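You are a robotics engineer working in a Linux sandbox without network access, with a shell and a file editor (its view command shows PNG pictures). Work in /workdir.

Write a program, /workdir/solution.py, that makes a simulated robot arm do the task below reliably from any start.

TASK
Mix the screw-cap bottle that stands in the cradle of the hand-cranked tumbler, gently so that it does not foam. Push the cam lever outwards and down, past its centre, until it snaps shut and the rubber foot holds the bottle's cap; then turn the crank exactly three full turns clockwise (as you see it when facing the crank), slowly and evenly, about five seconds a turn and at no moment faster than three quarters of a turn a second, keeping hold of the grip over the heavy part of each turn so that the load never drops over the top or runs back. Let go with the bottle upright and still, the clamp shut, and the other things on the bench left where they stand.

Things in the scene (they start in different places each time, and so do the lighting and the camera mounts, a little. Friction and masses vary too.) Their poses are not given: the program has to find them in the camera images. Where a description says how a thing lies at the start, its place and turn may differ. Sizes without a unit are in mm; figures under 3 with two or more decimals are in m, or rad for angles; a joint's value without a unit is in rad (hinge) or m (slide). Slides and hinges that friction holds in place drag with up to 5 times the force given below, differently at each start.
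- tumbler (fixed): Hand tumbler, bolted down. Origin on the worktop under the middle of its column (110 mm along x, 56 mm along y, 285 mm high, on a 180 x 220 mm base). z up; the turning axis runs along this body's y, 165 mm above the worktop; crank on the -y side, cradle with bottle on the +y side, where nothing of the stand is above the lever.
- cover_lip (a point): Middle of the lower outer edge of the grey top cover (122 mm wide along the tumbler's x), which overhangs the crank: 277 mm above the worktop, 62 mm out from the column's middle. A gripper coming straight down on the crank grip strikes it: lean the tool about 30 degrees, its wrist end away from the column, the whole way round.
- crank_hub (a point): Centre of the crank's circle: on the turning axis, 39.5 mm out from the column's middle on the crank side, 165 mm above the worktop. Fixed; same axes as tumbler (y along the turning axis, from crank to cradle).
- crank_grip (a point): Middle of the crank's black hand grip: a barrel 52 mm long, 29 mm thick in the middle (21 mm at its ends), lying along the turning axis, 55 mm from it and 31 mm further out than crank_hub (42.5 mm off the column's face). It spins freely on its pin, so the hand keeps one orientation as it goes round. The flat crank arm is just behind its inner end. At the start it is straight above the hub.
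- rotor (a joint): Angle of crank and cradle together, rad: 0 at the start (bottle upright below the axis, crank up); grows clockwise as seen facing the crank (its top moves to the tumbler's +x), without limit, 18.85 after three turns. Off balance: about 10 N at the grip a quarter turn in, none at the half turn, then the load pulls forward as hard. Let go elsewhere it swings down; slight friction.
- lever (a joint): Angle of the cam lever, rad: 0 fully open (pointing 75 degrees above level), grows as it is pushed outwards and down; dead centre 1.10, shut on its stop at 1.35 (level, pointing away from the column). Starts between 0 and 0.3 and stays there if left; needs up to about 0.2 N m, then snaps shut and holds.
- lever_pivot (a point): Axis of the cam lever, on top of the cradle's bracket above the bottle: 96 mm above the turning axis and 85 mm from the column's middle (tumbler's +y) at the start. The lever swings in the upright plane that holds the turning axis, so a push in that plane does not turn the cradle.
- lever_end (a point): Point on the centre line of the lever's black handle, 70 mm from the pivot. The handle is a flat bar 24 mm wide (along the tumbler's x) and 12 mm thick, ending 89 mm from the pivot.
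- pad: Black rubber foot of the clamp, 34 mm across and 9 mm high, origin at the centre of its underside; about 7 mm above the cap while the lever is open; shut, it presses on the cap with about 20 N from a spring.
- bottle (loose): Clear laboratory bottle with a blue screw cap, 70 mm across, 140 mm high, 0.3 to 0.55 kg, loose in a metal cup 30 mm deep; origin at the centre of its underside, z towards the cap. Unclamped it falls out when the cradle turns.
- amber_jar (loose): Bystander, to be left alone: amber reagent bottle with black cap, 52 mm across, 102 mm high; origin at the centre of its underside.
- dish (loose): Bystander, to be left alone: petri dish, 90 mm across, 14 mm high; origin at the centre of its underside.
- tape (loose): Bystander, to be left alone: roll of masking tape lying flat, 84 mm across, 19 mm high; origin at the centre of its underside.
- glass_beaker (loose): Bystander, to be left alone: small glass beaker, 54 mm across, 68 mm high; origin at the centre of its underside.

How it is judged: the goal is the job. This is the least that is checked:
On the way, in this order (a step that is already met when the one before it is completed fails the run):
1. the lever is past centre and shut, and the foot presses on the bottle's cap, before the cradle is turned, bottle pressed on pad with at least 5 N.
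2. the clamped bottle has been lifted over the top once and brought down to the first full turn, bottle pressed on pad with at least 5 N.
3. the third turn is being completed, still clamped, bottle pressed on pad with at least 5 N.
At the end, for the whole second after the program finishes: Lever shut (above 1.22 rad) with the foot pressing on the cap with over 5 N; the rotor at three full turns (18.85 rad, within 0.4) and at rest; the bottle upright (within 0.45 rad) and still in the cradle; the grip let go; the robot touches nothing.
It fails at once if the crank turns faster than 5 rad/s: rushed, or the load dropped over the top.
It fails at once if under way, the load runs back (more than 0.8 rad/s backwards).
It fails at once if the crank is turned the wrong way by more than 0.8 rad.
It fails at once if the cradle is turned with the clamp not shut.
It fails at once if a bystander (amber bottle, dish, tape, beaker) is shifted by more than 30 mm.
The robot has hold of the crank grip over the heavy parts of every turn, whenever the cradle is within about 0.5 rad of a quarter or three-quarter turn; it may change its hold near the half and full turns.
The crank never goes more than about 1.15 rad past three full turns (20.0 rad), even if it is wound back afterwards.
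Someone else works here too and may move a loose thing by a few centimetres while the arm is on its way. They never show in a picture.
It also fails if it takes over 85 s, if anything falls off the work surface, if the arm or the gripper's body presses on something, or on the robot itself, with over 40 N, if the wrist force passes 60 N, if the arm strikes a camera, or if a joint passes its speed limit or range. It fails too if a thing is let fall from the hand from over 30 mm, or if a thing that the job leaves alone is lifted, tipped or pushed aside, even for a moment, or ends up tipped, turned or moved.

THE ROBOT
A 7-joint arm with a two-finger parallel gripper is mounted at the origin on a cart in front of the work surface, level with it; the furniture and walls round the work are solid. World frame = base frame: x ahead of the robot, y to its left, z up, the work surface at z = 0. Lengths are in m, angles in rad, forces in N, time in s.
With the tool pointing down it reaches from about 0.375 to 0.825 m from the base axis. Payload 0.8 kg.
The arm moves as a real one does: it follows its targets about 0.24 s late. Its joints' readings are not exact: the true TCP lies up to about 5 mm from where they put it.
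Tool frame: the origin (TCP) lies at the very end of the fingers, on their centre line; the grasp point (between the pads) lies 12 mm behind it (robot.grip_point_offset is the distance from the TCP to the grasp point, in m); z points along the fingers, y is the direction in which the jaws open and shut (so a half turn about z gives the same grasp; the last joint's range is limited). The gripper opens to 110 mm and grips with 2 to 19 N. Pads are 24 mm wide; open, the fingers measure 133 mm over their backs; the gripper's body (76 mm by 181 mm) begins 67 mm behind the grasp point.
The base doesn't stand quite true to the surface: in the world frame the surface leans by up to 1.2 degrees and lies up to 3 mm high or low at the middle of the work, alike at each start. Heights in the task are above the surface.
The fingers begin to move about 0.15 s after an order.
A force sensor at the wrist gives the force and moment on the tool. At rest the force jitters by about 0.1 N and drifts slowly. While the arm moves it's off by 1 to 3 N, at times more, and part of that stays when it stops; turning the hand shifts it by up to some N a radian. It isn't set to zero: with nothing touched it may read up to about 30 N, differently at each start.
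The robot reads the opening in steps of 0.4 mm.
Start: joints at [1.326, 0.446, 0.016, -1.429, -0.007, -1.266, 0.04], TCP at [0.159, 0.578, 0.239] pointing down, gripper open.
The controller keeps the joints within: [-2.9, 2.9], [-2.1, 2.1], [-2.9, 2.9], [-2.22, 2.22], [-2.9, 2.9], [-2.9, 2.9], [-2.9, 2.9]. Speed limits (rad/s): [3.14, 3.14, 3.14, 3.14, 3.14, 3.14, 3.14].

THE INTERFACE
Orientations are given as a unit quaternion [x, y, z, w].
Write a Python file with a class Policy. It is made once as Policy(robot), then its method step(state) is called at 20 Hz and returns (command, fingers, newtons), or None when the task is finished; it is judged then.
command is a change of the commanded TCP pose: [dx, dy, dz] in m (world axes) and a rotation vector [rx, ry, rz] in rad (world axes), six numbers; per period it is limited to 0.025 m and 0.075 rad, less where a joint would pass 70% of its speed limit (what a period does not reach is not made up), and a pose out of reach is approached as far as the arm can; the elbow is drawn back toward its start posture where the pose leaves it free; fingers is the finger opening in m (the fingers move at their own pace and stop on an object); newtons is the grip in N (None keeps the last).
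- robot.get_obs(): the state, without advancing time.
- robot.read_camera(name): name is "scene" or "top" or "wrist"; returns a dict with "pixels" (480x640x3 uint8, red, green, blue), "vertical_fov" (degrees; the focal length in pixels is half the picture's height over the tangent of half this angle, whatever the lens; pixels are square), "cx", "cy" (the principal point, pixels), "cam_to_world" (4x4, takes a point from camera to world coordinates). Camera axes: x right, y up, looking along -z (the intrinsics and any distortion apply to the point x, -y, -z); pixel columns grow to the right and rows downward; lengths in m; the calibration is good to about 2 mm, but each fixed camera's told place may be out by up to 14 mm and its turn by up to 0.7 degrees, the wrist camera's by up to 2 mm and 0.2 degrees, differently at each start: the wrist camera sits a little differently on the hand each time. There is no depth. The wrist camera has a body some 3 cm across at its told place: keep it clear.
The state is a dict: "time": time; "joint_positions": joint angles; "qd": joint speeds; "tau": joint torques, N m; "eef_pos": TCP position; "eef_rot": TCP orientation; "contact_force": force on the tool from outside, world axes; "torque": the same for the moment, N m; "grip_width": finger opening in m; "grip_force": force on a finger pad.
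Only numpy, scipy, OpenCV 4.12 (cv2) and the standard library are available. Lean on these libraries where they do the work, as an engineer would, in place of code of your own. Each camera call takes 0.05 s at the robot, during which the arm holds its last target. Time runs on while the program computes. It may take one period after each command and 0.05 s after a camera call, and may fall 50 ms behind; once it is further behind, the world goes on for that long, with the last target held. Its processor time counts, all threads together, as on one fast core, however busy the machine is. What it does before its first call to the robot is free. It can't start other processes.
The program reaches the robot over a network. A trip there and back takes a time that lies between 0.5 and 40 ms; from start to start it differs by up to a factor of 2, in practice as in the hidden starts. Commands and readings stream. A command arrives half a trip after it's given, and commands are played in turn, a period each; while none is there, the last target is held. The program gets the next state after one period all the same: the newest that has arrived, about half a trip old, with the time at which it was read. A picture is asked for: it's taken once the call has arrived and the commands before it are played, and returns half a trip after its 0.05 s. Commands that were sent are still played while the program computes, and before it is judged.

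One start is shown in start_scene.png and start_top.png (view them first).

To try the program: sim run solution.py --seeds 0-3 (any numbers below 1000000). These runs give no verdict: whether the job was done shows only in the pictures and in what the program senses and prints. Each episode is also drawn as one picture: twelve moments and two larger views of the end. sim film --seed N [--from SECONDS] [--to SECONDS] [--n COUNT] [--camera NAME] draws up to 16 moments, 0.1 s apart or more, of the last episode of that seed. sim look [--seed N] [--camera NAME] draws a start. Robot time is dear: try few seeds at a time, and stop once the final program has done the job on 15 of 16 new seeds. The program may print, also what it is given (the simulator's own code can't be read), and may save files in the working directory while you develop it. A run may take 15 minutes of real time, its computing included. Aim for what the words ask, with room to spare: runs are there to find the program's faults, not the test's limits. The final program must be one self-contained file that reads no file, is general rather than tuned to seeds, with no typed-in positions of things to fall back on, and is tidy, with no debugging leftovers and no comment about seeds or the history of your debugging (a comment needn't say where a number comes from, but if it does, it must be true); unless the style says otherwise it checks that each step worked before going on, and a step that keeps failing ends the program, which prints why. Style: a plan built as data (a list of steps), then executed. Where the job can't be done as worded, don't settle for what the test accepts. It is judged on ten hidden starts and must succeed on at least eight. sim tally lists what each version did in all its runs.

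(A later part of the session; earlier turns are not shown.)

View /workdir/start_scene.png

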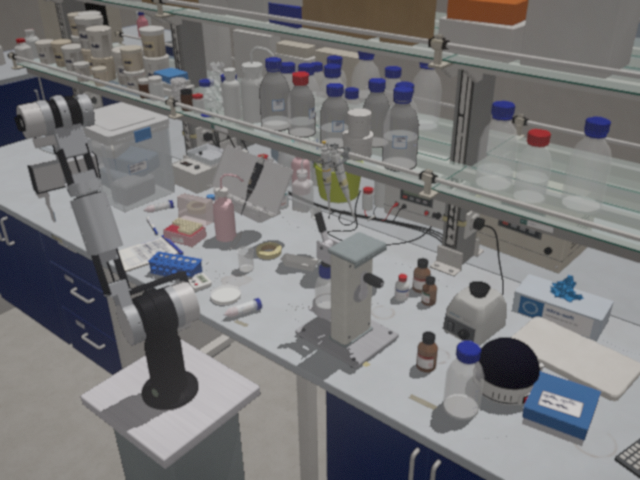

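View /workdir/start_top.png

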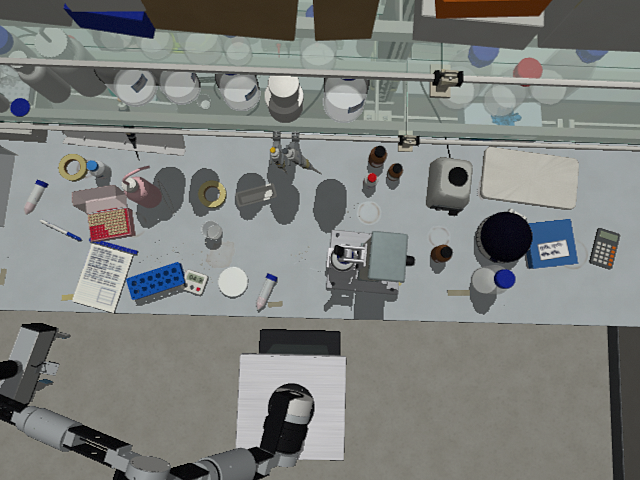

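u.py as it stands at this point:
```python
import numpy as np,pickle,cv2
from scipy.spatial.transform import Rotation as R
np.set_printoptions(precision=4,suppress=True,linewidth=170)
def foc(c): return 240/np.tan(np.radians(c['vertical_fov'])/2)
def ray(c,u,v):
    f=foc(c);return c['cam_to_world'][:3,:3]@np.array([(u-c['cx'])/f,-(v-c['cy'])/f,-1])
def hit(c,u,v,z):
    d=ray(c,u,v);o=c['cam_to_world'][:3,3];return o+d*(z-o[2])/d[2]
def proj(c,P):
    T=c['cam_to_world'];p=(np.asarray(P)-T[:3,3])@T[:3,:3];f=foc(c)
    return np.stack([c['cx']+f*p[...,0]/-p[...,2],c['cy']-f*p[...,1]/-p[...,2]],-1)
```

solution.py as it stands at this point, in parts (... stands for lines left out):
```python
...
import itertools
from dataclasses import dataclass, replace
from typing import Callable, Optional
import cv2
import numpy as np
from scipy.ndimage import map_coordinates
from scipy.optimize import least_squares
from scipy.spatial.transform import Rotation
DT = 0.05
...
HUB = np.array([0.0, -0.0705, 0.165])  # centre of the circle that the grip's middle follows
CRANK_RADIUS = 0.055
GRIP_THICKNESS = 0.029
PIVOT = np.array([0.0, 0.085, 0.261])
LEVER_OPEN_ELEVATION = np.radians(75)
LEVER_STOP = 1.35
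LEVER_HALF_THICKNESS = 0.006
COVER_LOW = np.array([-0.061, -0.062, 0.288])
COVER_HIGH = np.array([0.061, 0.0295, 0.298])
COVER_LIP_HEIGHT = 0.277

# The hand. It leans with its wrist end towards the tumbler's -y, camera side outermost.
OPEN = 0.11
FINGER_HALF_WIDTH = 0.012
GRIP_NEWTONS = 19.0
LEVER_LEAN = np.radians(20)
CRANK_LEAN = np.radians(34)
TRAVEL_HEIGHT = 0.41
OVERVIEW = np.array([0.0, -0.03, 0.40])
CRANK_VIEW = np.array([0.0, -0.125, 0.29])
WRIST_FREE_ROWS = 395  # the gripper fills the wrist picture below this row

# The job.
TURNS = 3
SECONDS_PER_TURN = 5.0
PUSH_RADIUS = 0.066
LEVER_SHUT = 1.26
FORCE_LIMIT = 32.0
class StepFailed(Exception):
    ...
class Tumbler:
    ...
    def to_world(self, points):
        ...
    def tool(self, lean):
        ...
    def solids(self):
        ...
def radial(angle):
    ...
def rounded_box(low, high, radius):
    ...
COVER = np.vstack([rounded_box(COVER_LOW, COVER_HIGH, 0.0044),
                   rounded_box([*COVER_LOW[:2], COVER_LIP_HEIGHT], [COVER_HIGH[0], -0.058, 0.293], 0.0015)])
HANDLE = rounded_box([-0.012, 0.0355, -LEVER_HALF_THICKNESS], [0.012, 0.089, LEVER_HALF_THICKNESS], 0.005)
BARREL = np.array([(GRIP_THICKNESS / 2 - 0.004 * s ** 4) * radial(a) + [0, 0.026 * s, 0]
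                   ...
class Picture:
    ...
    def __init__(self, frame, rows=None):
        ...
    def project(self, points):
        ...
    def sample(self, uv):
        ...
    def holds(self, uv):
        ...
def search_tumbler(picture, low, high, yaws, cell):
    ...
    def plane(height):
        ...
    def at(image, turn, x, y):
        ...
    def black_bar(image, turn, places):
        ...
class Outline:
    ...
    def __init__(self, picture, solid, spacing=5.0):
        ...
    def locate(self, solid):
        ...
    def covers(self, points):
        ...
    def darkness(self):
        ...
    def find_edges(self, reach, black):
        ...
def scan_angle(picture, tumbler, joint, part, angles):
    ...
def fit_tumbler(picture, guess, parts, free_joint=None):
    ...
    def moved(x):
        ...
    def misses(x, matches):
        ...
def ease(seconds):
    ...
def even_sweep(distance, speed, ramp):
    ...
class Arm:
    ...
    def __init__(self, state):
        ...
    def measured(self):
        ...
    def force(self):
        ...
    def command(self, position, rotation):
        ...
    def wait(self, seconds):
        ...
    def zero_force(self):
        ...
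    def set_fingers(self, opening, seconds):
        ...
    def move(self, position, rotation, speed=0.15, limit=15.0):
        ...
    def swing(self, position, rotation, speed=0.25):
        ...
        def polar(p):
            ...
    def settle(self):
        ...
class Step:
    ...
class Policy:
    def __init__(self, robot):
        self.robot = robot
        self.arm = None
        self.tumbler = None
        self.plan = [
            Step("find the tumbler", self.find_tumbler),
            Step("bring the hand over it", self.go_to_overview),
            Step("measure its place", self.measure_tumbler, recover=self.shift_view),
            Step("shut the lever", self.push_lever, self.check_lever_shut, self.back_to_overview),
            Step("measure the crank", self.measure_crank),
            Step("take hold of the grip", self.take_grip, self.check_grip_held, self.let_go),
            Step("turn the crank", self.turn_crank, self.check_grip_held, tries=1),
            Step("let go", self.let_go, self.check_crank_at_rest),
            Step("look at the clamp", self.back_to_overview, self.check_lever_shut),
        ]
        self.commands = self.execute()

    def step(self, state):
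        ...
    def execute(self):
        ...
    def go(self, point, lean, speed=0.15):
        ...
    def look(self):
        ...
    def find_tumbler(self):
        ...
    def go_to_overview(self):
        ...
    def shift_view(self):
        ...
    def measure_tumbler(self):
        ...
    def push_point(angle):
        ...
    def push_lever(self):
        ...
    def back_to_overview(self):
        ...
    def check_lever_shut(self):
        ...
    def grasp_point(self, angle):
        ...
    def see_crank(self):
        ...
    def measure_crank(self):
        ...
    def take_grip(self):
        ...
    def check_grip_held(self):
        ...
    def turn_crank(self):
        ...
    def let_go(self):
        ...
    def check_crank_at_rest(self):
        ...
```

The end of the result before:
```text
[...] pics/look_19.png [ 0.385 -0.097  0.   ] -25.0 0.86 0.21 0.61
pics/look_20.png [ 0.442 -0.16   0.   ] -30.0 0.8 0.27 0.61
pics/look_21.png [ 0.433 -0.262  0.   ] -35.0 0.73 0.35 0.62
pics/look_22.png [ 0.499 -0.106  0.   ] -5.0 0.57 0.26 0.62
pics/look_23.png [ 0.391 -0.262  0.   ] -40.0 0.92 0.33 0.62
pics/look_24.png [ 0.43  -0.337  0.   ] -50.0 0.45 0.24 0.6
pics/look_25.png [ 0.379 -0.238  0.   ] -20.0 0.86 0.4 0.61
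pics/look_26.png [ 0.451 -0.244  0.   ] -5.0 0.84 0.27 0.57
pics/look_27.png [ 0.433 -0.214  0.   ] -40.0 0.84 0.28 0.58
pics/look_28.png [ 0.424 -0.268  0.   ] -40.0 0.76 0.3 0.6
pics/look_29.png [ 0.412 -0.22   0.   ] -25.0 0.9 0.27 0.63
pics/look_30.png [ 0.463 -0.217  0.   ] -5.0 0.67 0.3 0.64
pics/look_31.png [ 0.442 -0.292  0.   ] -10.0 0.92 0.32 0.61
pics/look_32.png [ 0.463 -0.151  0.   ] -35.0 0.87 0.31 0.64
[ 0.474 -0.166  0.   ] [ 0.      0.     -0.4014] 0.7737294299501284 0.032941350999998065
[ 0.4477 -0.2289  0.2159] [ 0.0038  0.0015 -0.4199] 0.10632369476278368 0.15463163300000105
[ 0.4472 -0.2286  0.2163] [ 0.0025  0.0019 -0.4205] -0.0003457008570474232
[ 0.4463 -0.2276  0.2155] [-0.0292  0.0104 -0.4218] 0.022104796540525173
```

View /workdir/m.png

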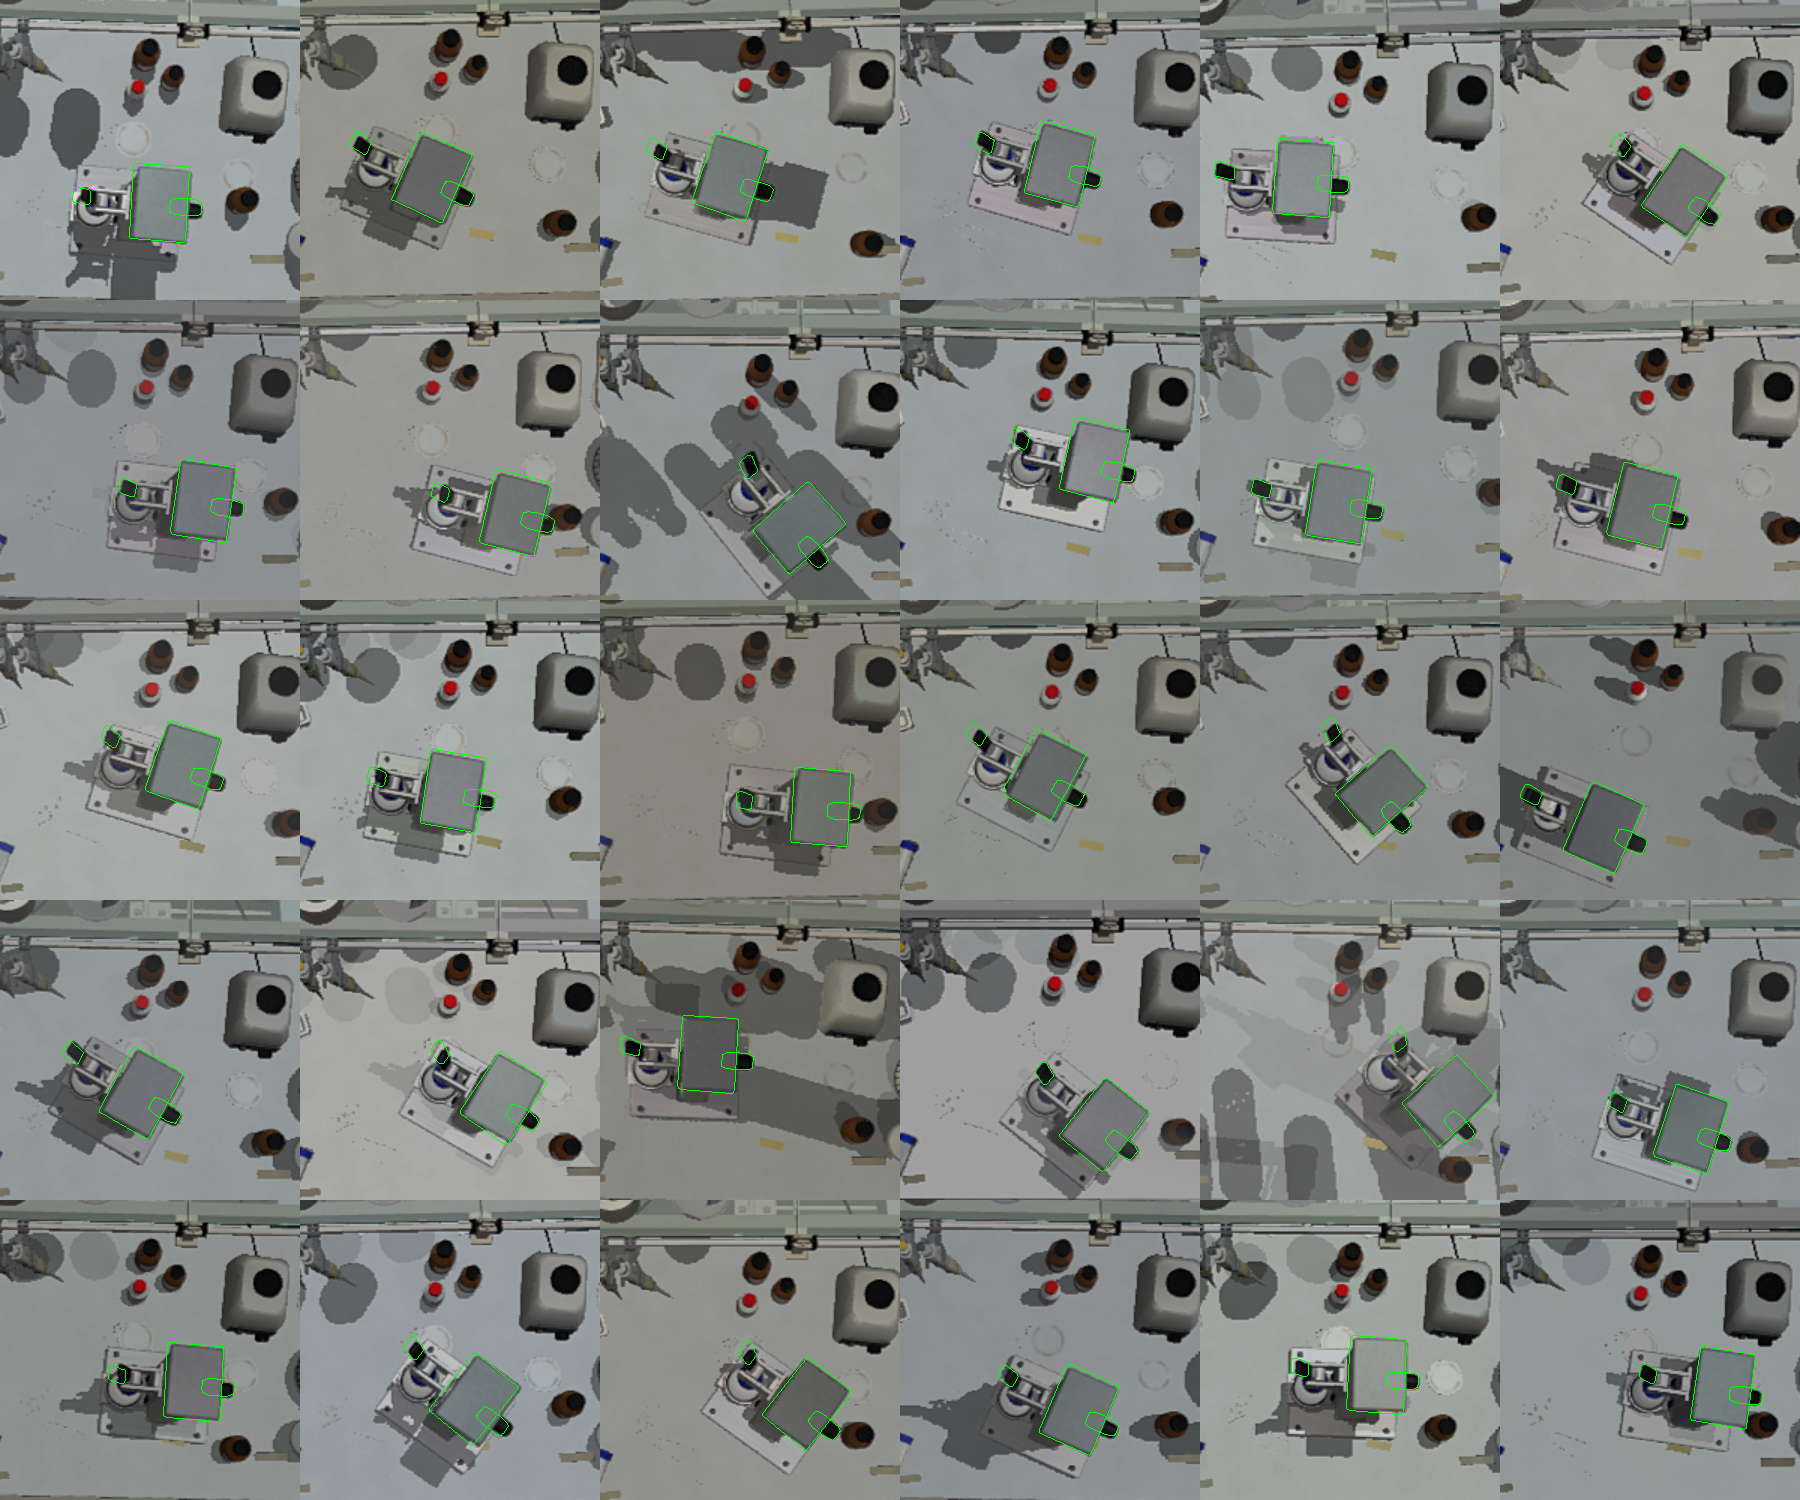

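```bash
cd /workdir; sed -i 's/CRANK_LEAN = np.radians(34)/CRANK_LEAN = np.radians(32)/' solution.py; cat > wrap.py <<'E'

import pickle as _pk, time as _tm
np.set_printoptions(precision=4,suppress=True,linewidth=170)
_P=Policy
_fit=fit_tumbler
def fit_tumbler(picture,guess,parts,free_joint=None):
    t=_fit(picture,guess,parts,free_joint)
    if free_joint: print('  fit',t.to_world([0,-.0705,.22]),t.rotation.as_euler('ZYX',degrees=True).round(1),'lever %.3f crank %.3f'%(t.lever,t.crank))
    return t
class _Rb:
    def __init__(s,r,p): s.r=r;s.p=p;s.grip_point_offset=r.grip_point_offset
    def read_camera(s,n):
        c=s.r.read_camera(n);s.p.ims.append((n,c,s.p.cur,s.p.tumbler and dict(vars(s.p.tumbler))));return c
class Policy(_P):
    def __init__(s,robot):
        s.ims=[];s.log=[];s.cur='';s.marks=[]
        super().__init__(_Rb(robot,s))
        def w(st):
            def act():
                s.cur=st.name;s.marks.append(round(s.arm.state['time'],1))
                yield from st.act()
            return replace(st,act=act)
        s.plan=[w(x) for x in s.plan]
    def step(s,st):
        r=super().step(st)
        s.log.append(dict(st,cur=s.cur,tgt=s.arm.position.copy(),F=s.arm.force(),tb=s.tumbler and dict(vars(s.tumbler))))
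        if r is None:
            n='d/run_%04d.pkl'%(abs(s.ims[0][1]['cx']*1e4)%10000);print(n,s.marks);_pk.dump((s.log,s.ims),open(n,'wb'))
        return r
E
cat solution.py wrap.py > dev.py; sim run dev.py --seeds 1
```

```text
seed 1: ran (46.79 s, 0.54 s of it while the program computed)
  peaks (forces smoothed over 0.04 s; joint_speed as a share of its limit): {'wrist_N': 24.58, 'joint_speed': 0.18}
  printed:
      fit [ 0.4476 -0.2294  0.216 ] [-24.    0.1   0.2] lever 0.097 crank 0.000
      fit [ 0.4474 -0.2293  0.2159] [-24.1   0.2   0.3] lever 1.390 crank 0.000
      fit [ 0.4465 -0.2296  0.2165] [-24.1   0.2  -0.6] lever 1.390 crank 0.000
      fit [ 0.447  -0.2293  0.2162] [-23.9   0.1  -0.9] lever 1.390 crank 0.013
      fit [ 0.4466 -0.2294  0.2164] [-24.2   0.2  -1.2] lever 1.390 crank 0.019
      fit [ 0.4481 -0.23    0.2163] [-24.4  -0.8   0.1] lever 1.380 crank 0.000
    Done: 3 turns made, the clamp is shut and the crank is at rest on top.
    d/run_2005.pkl [0.0, 0.1, 6.3, 6.5, 16.5, 18.6, 22.9, 39.5, 43.3]
seed 1 drawn, picture: /workdir/pics/film_3_1.png
1 run
```

```bash
cd /workdir; cat > pl.py <<'E'
from u import *
import sys, solution as S
def plot(ys,lo,hi,title,W=1500,H=230):
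    im=np.full((H,W,3),255,np.uint8)
    for g in np.linspace(lo,hi,5):
        y=int((hi-g)/(hi-lo)*(H-1));cv2.line(im,(0,y),(W,y),(210,210,210));cv2.putText(im,'%.3g'%g,(0,min(max(y,12),H-2)),0,.4,(0,0,0))
    for y,c in zip(ys,[(0,0,255),(0,150,0),(255,0,0),(0,0,0)]):
        cv2.polylines(im,[np.int32(np.c_[np.linspace(30,W,len(y)),(hi-np.clip(y,lo,hi))/(hi-lo)*(H-1)])],False,c,1,cv2.LINE_AA)
    cv2.putText(im,title,(60,14),0,.5,(0,0,0));return im
def crank(log):
    L=[l for l in log if l['cur']=='turn the crank'];t=S.Tumbler(**L[0]['tb'])
    P=t.rotation.inv().apply(np.array([l['eef_pos'] for l in L])-t.origin)-S.HUB-.0115*np.array([0,np.sin(S.CRANK_LEAN),-np.cos(S.CRANK_LEAN)])
    F=t.rotation.inv().apply([l['F'] for l in L]);a=np.unwrap(np.arctan2(P[:,0],P[:,2]))
    T=np.array([l['time'] for l in L])
    return L,P,F,a,T,F[:,0]*np.sin(a)+F[:,2]*np.cos(a),F[:,0]*np.cos(a)-F[:,2]*np.sin(a)
if __name__=='__main__':
    log,ims=pickle.load(open(sys.argv[1],'rb'))
    L=[l for l in log if l['cur']=='shut the lever'];t=S.Tumbler(**L[0]['tb'])
    o=[plot(t.rotation.inv().apply([l['F'] for l in L]).T,-20,20,'lever Fx Fy Fz')]
    o.append(plot((t.rotation.inv().apply(np.array([l['eef_pos'] for l in L])-t.origin)-S.PIVOT).T*1e3,0,100,'pos'))
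    L,P,F,a,T,Fr,Ft=crank(log)
    o.append(plot([Fr,F[:,1],Ft,10*np.sin(a)],-24,24,'radial axial tang 10sin'))
    o.append(plot([np.hypot(P[:,0],P[:,2])*1e3-55,P[:,1]*1e3,np.array([l['grip_width'] for l in L])*1e3-29],-4,4,'dr dy width'))
    o.append(plot([np.gradient(a,T),np.array([l['grip_force'] for l in L])/10],0,2.4,'omega, gripforce/10'))
    cv2.imwrite('m.png',np.vstack(o))
E
python3 pl.py d/run_2005.pkl; sim film --seed 1 --from 9 --to 28 --n 16 --camera wrist
```

View /workdir/m.png

View /workdir/pics/film_3_1.png

```text
picture: /workdir/pics/part_0_1.png
```

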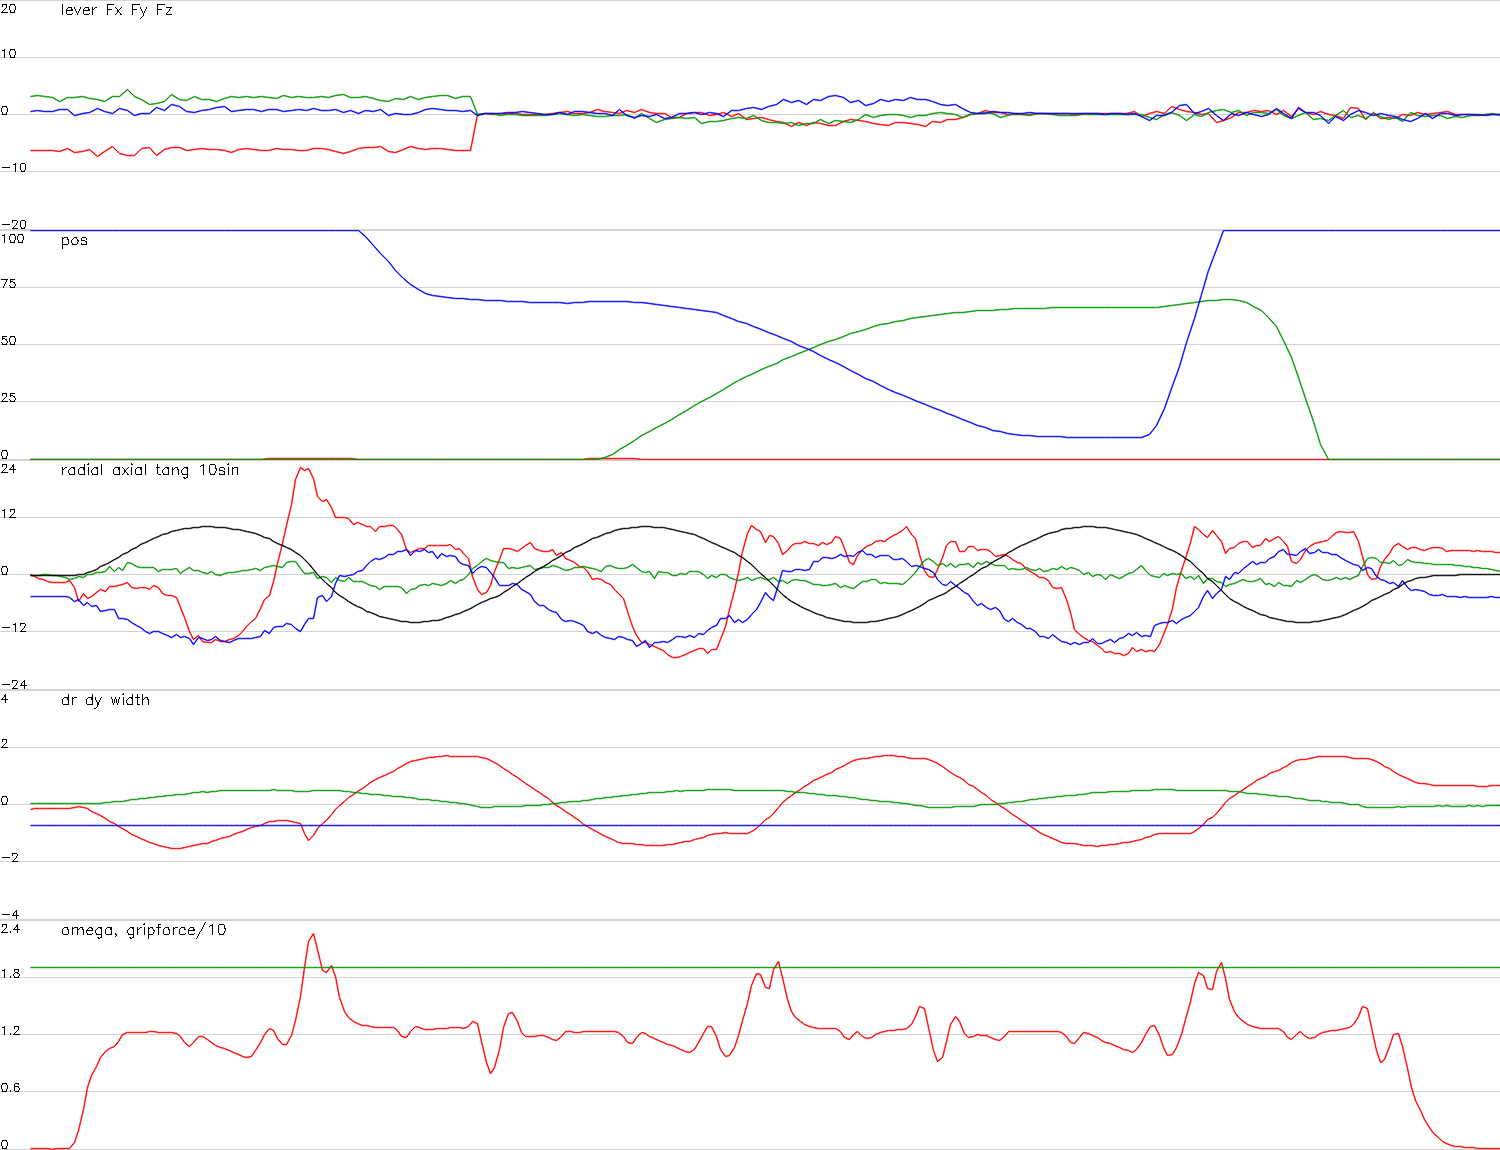

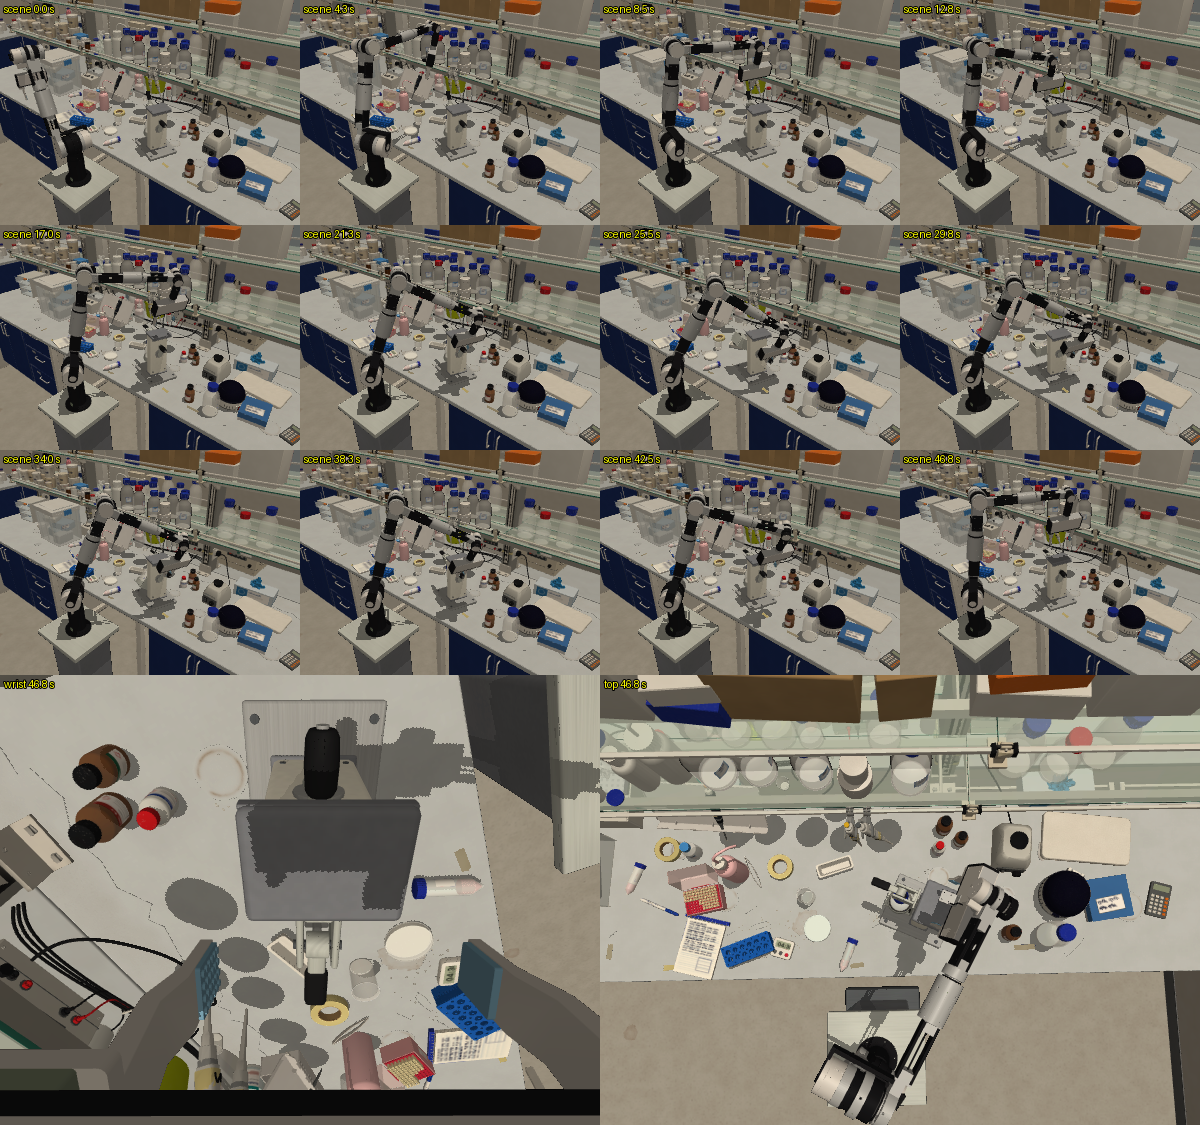

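View /workdir/pics/part_0_1.png

```bash
cd /workdir; cat > c.py <<'E'
from pl import *
log,ims=pickle.load(open(sys.argv[1],'rb'))
L,P,F,a,T,Fr,Ft=crank(log);t=S.Tumbler(**L[0]['tb'])
G=t.rotation.inv().apply(np.array([l['tgt'] for l in L])-t.origin)-S.HUB-.0115*np.array([0,np.sin(S.CRANK_LEAN),-np.cos(S.CRANK_LEAN)])
ag=np.unwrap(np.arctan2(G[:,0],G[:,2]))
for i in range(0,150,3):print('%.2f a %4.0f lag %.3f dr %.1f  F'%(T[i],np.degrees(a[i]),(ag[i]-a[i]),np.hypot(P[i,0],P[i,2])*1e3-55),F[i].round(1),L[i]['qd'].round(2),np.degrees((R.from_quat(L[i]['eef_rot'])*t.tool(S.CRANK_LEAN).inv()).as_rotvec()).round(1))
print(np.min([l['joint_positions'] for l in log],0),np.max([l['joint_positions'] for l in log],0))
E
python3 c.py d/run_2005.pkl
```

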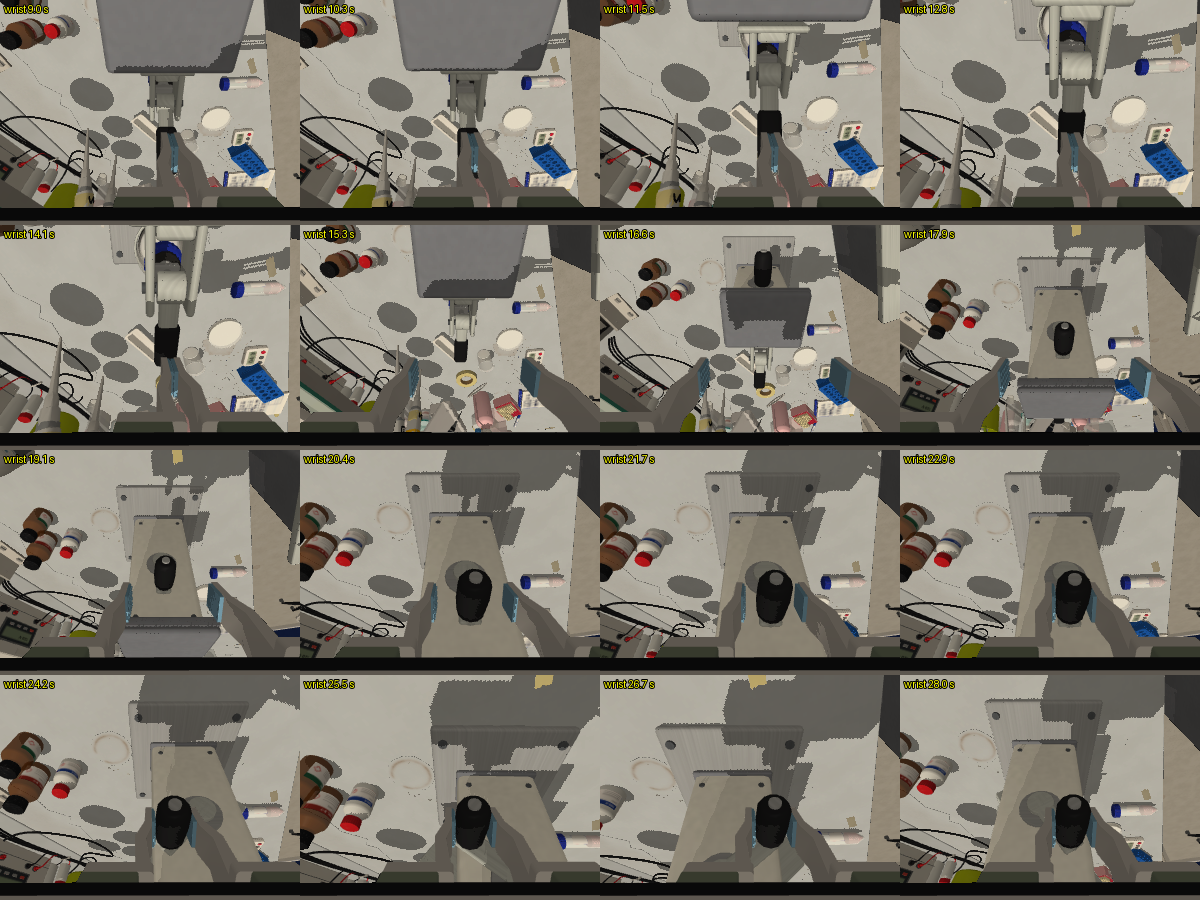

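```text
22.87 a   -1 lag 0.014 dr -0.2  F [-4.6 -0.2 -0. ] [-0. -0.  0. -0. -0. -0.  0.] [ 0.   0.1 -0.1]
23.02 a   -1 lag 0.019 dr -0.1  F [-4.6 -0.1 -1.1] [-0. -0.  0.  0. -0.  0.  0.] [ 0.   0.1 -0.1]
23.17 a   -1 lag 0.060 dr -0.1  F [-4.6 -0.3 -1.8] [-0. -0.  0.  0. -0.  0.  0.] [-0.   0.1 -0.1]
23.32 a   -1 lag 0.166 dr -0.1  F [-4.7 -1.1 -1.4] [-0.   -0.    0.01 -0.   -0.01  0.    0.01] [-0.   0.1 -0.1]
23.47 a    0 lag 0.309 dr -0.1  F [-6.6 -0.6 -3.9] [-0.    0.04  0.02  0.05 -0.   -0.    0.03] [-0.   0.2 -0.1]
23.62 a    6 lag 0.390 dr -0.3  F [-6.8  0.3 -2.9] [-0.    0.09  0.03  0.11 -0.01 -0.01  0.04] [-0.   0.1 -0.1]
23.77 a   15 lag 0.431 dr -0.6  F [-7.8  1.6 -0.6] [ 0.    0.12  0.04  0.13 -0.02 -0.    0.04] [ 0.1  0.1 -0.1]
23.92 a   24 lag 0.453 dr -0.9  F [-9.3  0.9  1.9] [ 0.01  0.13  0.04  0.12 -0.02  0.04  0.03] [ 0.2  0.1 -0.1]
24.07 a   35 lag 0.459 dr -1.1  F [-10.4   1.7   3.8] [ 0.01  0.13  0.03  0.09 -0.01  0.05  0.02] [ 0.2  0.1 -0.1]
24.22 a   45 lag 0.464 dr -1.3  F [-10.9   1.4   6.7] [ 0.    0.13  0.03  0.06 -0.01  0.07 -0.  ] [ 0.2  0.  -0.1]
24.37 a   56 lag 0.468 dr -1.5  F [-10.2   1.1   7.9] [-0.    0.12  0.03  0.03 -0.01  0.09 -0.  ] [ 0.2  0.  -0.1]
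24.52 a   66 lag 0.474 dr -1.5  F [-9.5  1.2  9.5] [ 0.    0.1   0.02  0.   -0.    0.11 -0.04] [ 0.2 -0.1 -0.1]
24.67 a   76 lag 0.490 dr -1.5  F [-14.7   1.4  10.2] [ 0.    0.09  0.02 -0.   -0.01  0.08 -0.05] [ 0.1 -0.1 -0. ]
24.82 a   86 lag 0.507 dr -1.4  F [-14.9   0.3  12.4] [-0.    0.07  0.01 -0.06 -0.    0.14 -0.07] [-0.  -0.2  0.1]
24.97 a   96 lag 0.526 dr -1.3  F [-12.3  -0.1  14.3] [-0.02  0.05  0.01 -0.08  0.02  0.14 -0.08] [-0.2 -0.4  0.1]
25.12 a  105 lag 0.556 dr -1.1  F [-9.5  0.4 17.3] [-0.02  0.03  0.01 -0.11  0.03  0.15 -0.1 ] [-0.3 -0.6  0. ]
25.27 a  114 lag 0.594 dr -0.9  F [-5.5  0.8 17.1] [-0.02  0.01  0.01 -0.13  0.04  0.15 -0.1 ] [-0.5 -0.9 -0. ]
25.42 a  122 lag 0.637 dr -0.8  F [-0.7  1.3 16.1] [-0.03  0.    0.   -0.14  0.04  0.15 -0.11] [-0.7 -1.2 -0.1]
25.57 a  132 lag 0.653 dr -0.6  F [ 5.   1.6 12.2] [-0.03 -0.   -0.   -0.16  0.03  0.13 -0.11] [-0.8 -1.4 -0.2]
25.72 a  142 lag 0.661 dr -0.6  F [12.5  1.4  1.6] [-0.03 -0.04  0.   -0.17  0.04  0.14 -0.11] [-1.  -1.4 -0.3]
25.87 a  152 lag 0.677 dr -0.6  F [ 19.3   2.8 -12.2] [-0.03 -0.05 -0.   -0.19  0.02  0.11 -0.1 ] [-1.2 -1.5 -0.3]
26.02 a  167 lag 0.603 dr -1.3  F [ 14.    0.1 -19.5] [-0.04 -0.08 -0.03 -0.24 -0.    0.01 -0.09] [-1.  -1.1 -0.1]
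26.17 a  186 lag 0.468 dr -0.7  F [  2.8  -0.4 -15.7] [-0.03 -0.12 -0.04 -0.2   0.02 -0.02 -0.08] [-0.5 -0.3  0.1]
26.32 a  202 lag 0.375 dr -0.2  F [ -2.7  -0.7 -11.7] [-0.03 -0.16 -0.06 -0.18  0.03 -0.08 -0.06] [-0.1  0.1  0.1]
26.47 a  215 lag 0.334 dr 0.2  F [-6.6 -0.7 -9.8] [-0.02 -0.15 -0.04 -0.12  0.01 -0.06 -0.03] [0.  0.2 0.1]
26.62 a  226 lag 0.324 dr 0.6  F [-8.2 -1.5 -6.7] [-0.01 -0.15 -0.04 -0.09  0.   -0.09 -0.01] [0.1 0.2 0.1]
26.77 a  237 lag 0.319 dr 0.9  F [-9.4 -2.5 -2.1] [-0.   -0.15 -0.04 -0.05  0.   -0.11  0.  ] [0.1 0.2 0.2]
26.92 a  248 lag 0.317 dr 1.1  F [-11.1  -2.5   0.2] [-0.   -0.14 -0.03 -0.02 -0.   -0.13  0.04] [0.1 0.1 0.2]
27.07 a  259 lag 0.318 dr 1.3  F [-9.1 -2.6  3.2] [ 0.   -0.13 -0.02  0.    0.   -0.11  0.06] [0.1 0.  0.1]
27.22 a  269 lag 0.326 dr 1.5  F [-5.  -2.9  4.9] [-0.   -0.11 -0.02  0.06  0.   -0.15  0.07] [ 0.1 -0.1 -0.1]
27.37 a  280 lag 0.324 dr 1.6  F [-5.1 -2.3  5.6] [ 0.02 -0.08 -0.01  0.09 -0.02 -0.14  0.09] [ 0.2 -0.2 -0.2]
27.52 a  291 lag 0.324 dr 1.7  F [-4.  -2.3  6.4] [ 0.02 -0.05 -0.    0.12 -0.02 -0.14  0.1 ] [ 0.1 -0.3 -0.2]
27.67 a  302 lag 0.322 dr 1.7  F [-2.5 -1.9  6. ] [ 0.03 -0.02 -0.    0.15 -0.01 -0.13  0.11] [ 0.1 -0.3 -0.2]
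27.82 a  313 lag 0.320 dr 1.7  F [-1.1 -0.1  3.7] [ 0.04  0.    0.    0.16 -0.02 -0.09  0.12] [ 0.  -0.4 -0.3]
27.97 a  324 lag 0.312 dr 1.6  F [ 3.8  2.7 -2.5] [ 0.05  0.05  0.    0.19 -0.04 -0.11  0.12] [-0.2 -0.5 -0.3]
28.12 a  332 lag 0.371 dr 1.5  F [-0.8  2.7  0.1] [ 0.03  0.08  0.01  0.17 -0.04 -0.11  0.11] [-0.  -0.  -0.1]
28.27 a  341 lag 0.386 dr 1.2  F [-4.   1.3  4.4] [ 0.03  0.09  0.03  0.2  -0.02 -0.04  0.1 ] [ 0.1  0.1 -0.1]
28.42 a  353 lag 0.369 dr 0.8  F [-3.9  1.4  5.1] [ 0.02  0.11  0.03  0.18 -0.03 -0.04  0.09] [-0.  -0.  -0.1]
28.57 a  363 lag 0.380 dr 0.5  F [-5.3  1.1  5.7] [ 0.02  0.12  0.03  0.16 -0.02 -0.02  0.07] [ 0.  0. -0.]
28.72 a  374 lag 0.391 dr 0.2  F [-5.9  1.4  6.3] [ 0.02  0.13  0.03  0.15 -0.02  0.    0.06] [ 0.   0.1 -0. ]
28.87 a  383 lag 0.408 dr -0.1  F [-6.8  1.2  8. ] [ 0.01  0.13  0.03  0.13 -0.02  0.02  0.04] [0.1 0.2 0. ]
29.02 a  394 lag 0.412 dr -0.5  F [-6.7  1.4  7.6] [ 0.01  0.14  0.03  0.1  -0.02  0.05  0.02] [0.1 0.2 0. ]
29.17 a  405 lag 0.416 dr -0.8  F [-8.   1.5  8.9] [ 0.01  0.13  0.03  0.07 -0.01  0.07  0.  ] [0.2 0.2 0. ]
29.32 a  415 lag 0.420 dr -1.0  F [-8.3  0.6  9.9] [ 0.    0.12  0.03  0.04 -0.01  0.09  0.  ] [0.2 0.2 0. ]
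29.47 a  426 lag 0.423 dr -1.3  F [-8.5  1.4 11.2] [ 0.    0.11  0.02  0.01 -0.    0.1  -0.03] [ 0.2  0.2 -0. ]
29.62 a  436 lag 0.432 dr -1.4  F [-10.9   1.4  11.4] [-0.    0.1   0.01 -0.   -0.01  0.08 -0.05] [0.2 0.2 0. ]
29.77 a  446 lag 0.449 dr -1.4  F [-15.2   0.7  13.4] [-0.    0.08  0.01 -0.05  0.    0.13 -0.07] [0.1 0.2 0.2]
29.92 a  456 lag 0.458 dr -1.4  F [-13.4  -0.8  15.8] [-0.01  0.06  0.01 -0.08  0.    0.13 -0.08] [-0.   0.1  0.2]
30.07 a  466 lag 0.477 dr -1.4  F [-12.3   0.4  18.2] [-0.02  0.03  0.01 -0.11  0.02  0.14 -0.09] [-0.1 -0.   0.3]
30.22 a  475 lag 0.505 dr -1.3  F [-10.1   0.3  19.1] [-0.02  0.01  0.01 -0.13  0.03  0.14 -0.1 ] [-0.2 -0.2  0.2]
[-0.9201  0.1796 -0.4498 -1.9069 -0.0204 -1.7131  0.0404] [ 1.3262  0.5331  0.1838 -1.077   0.5334 -1.0504  1.7625]
```

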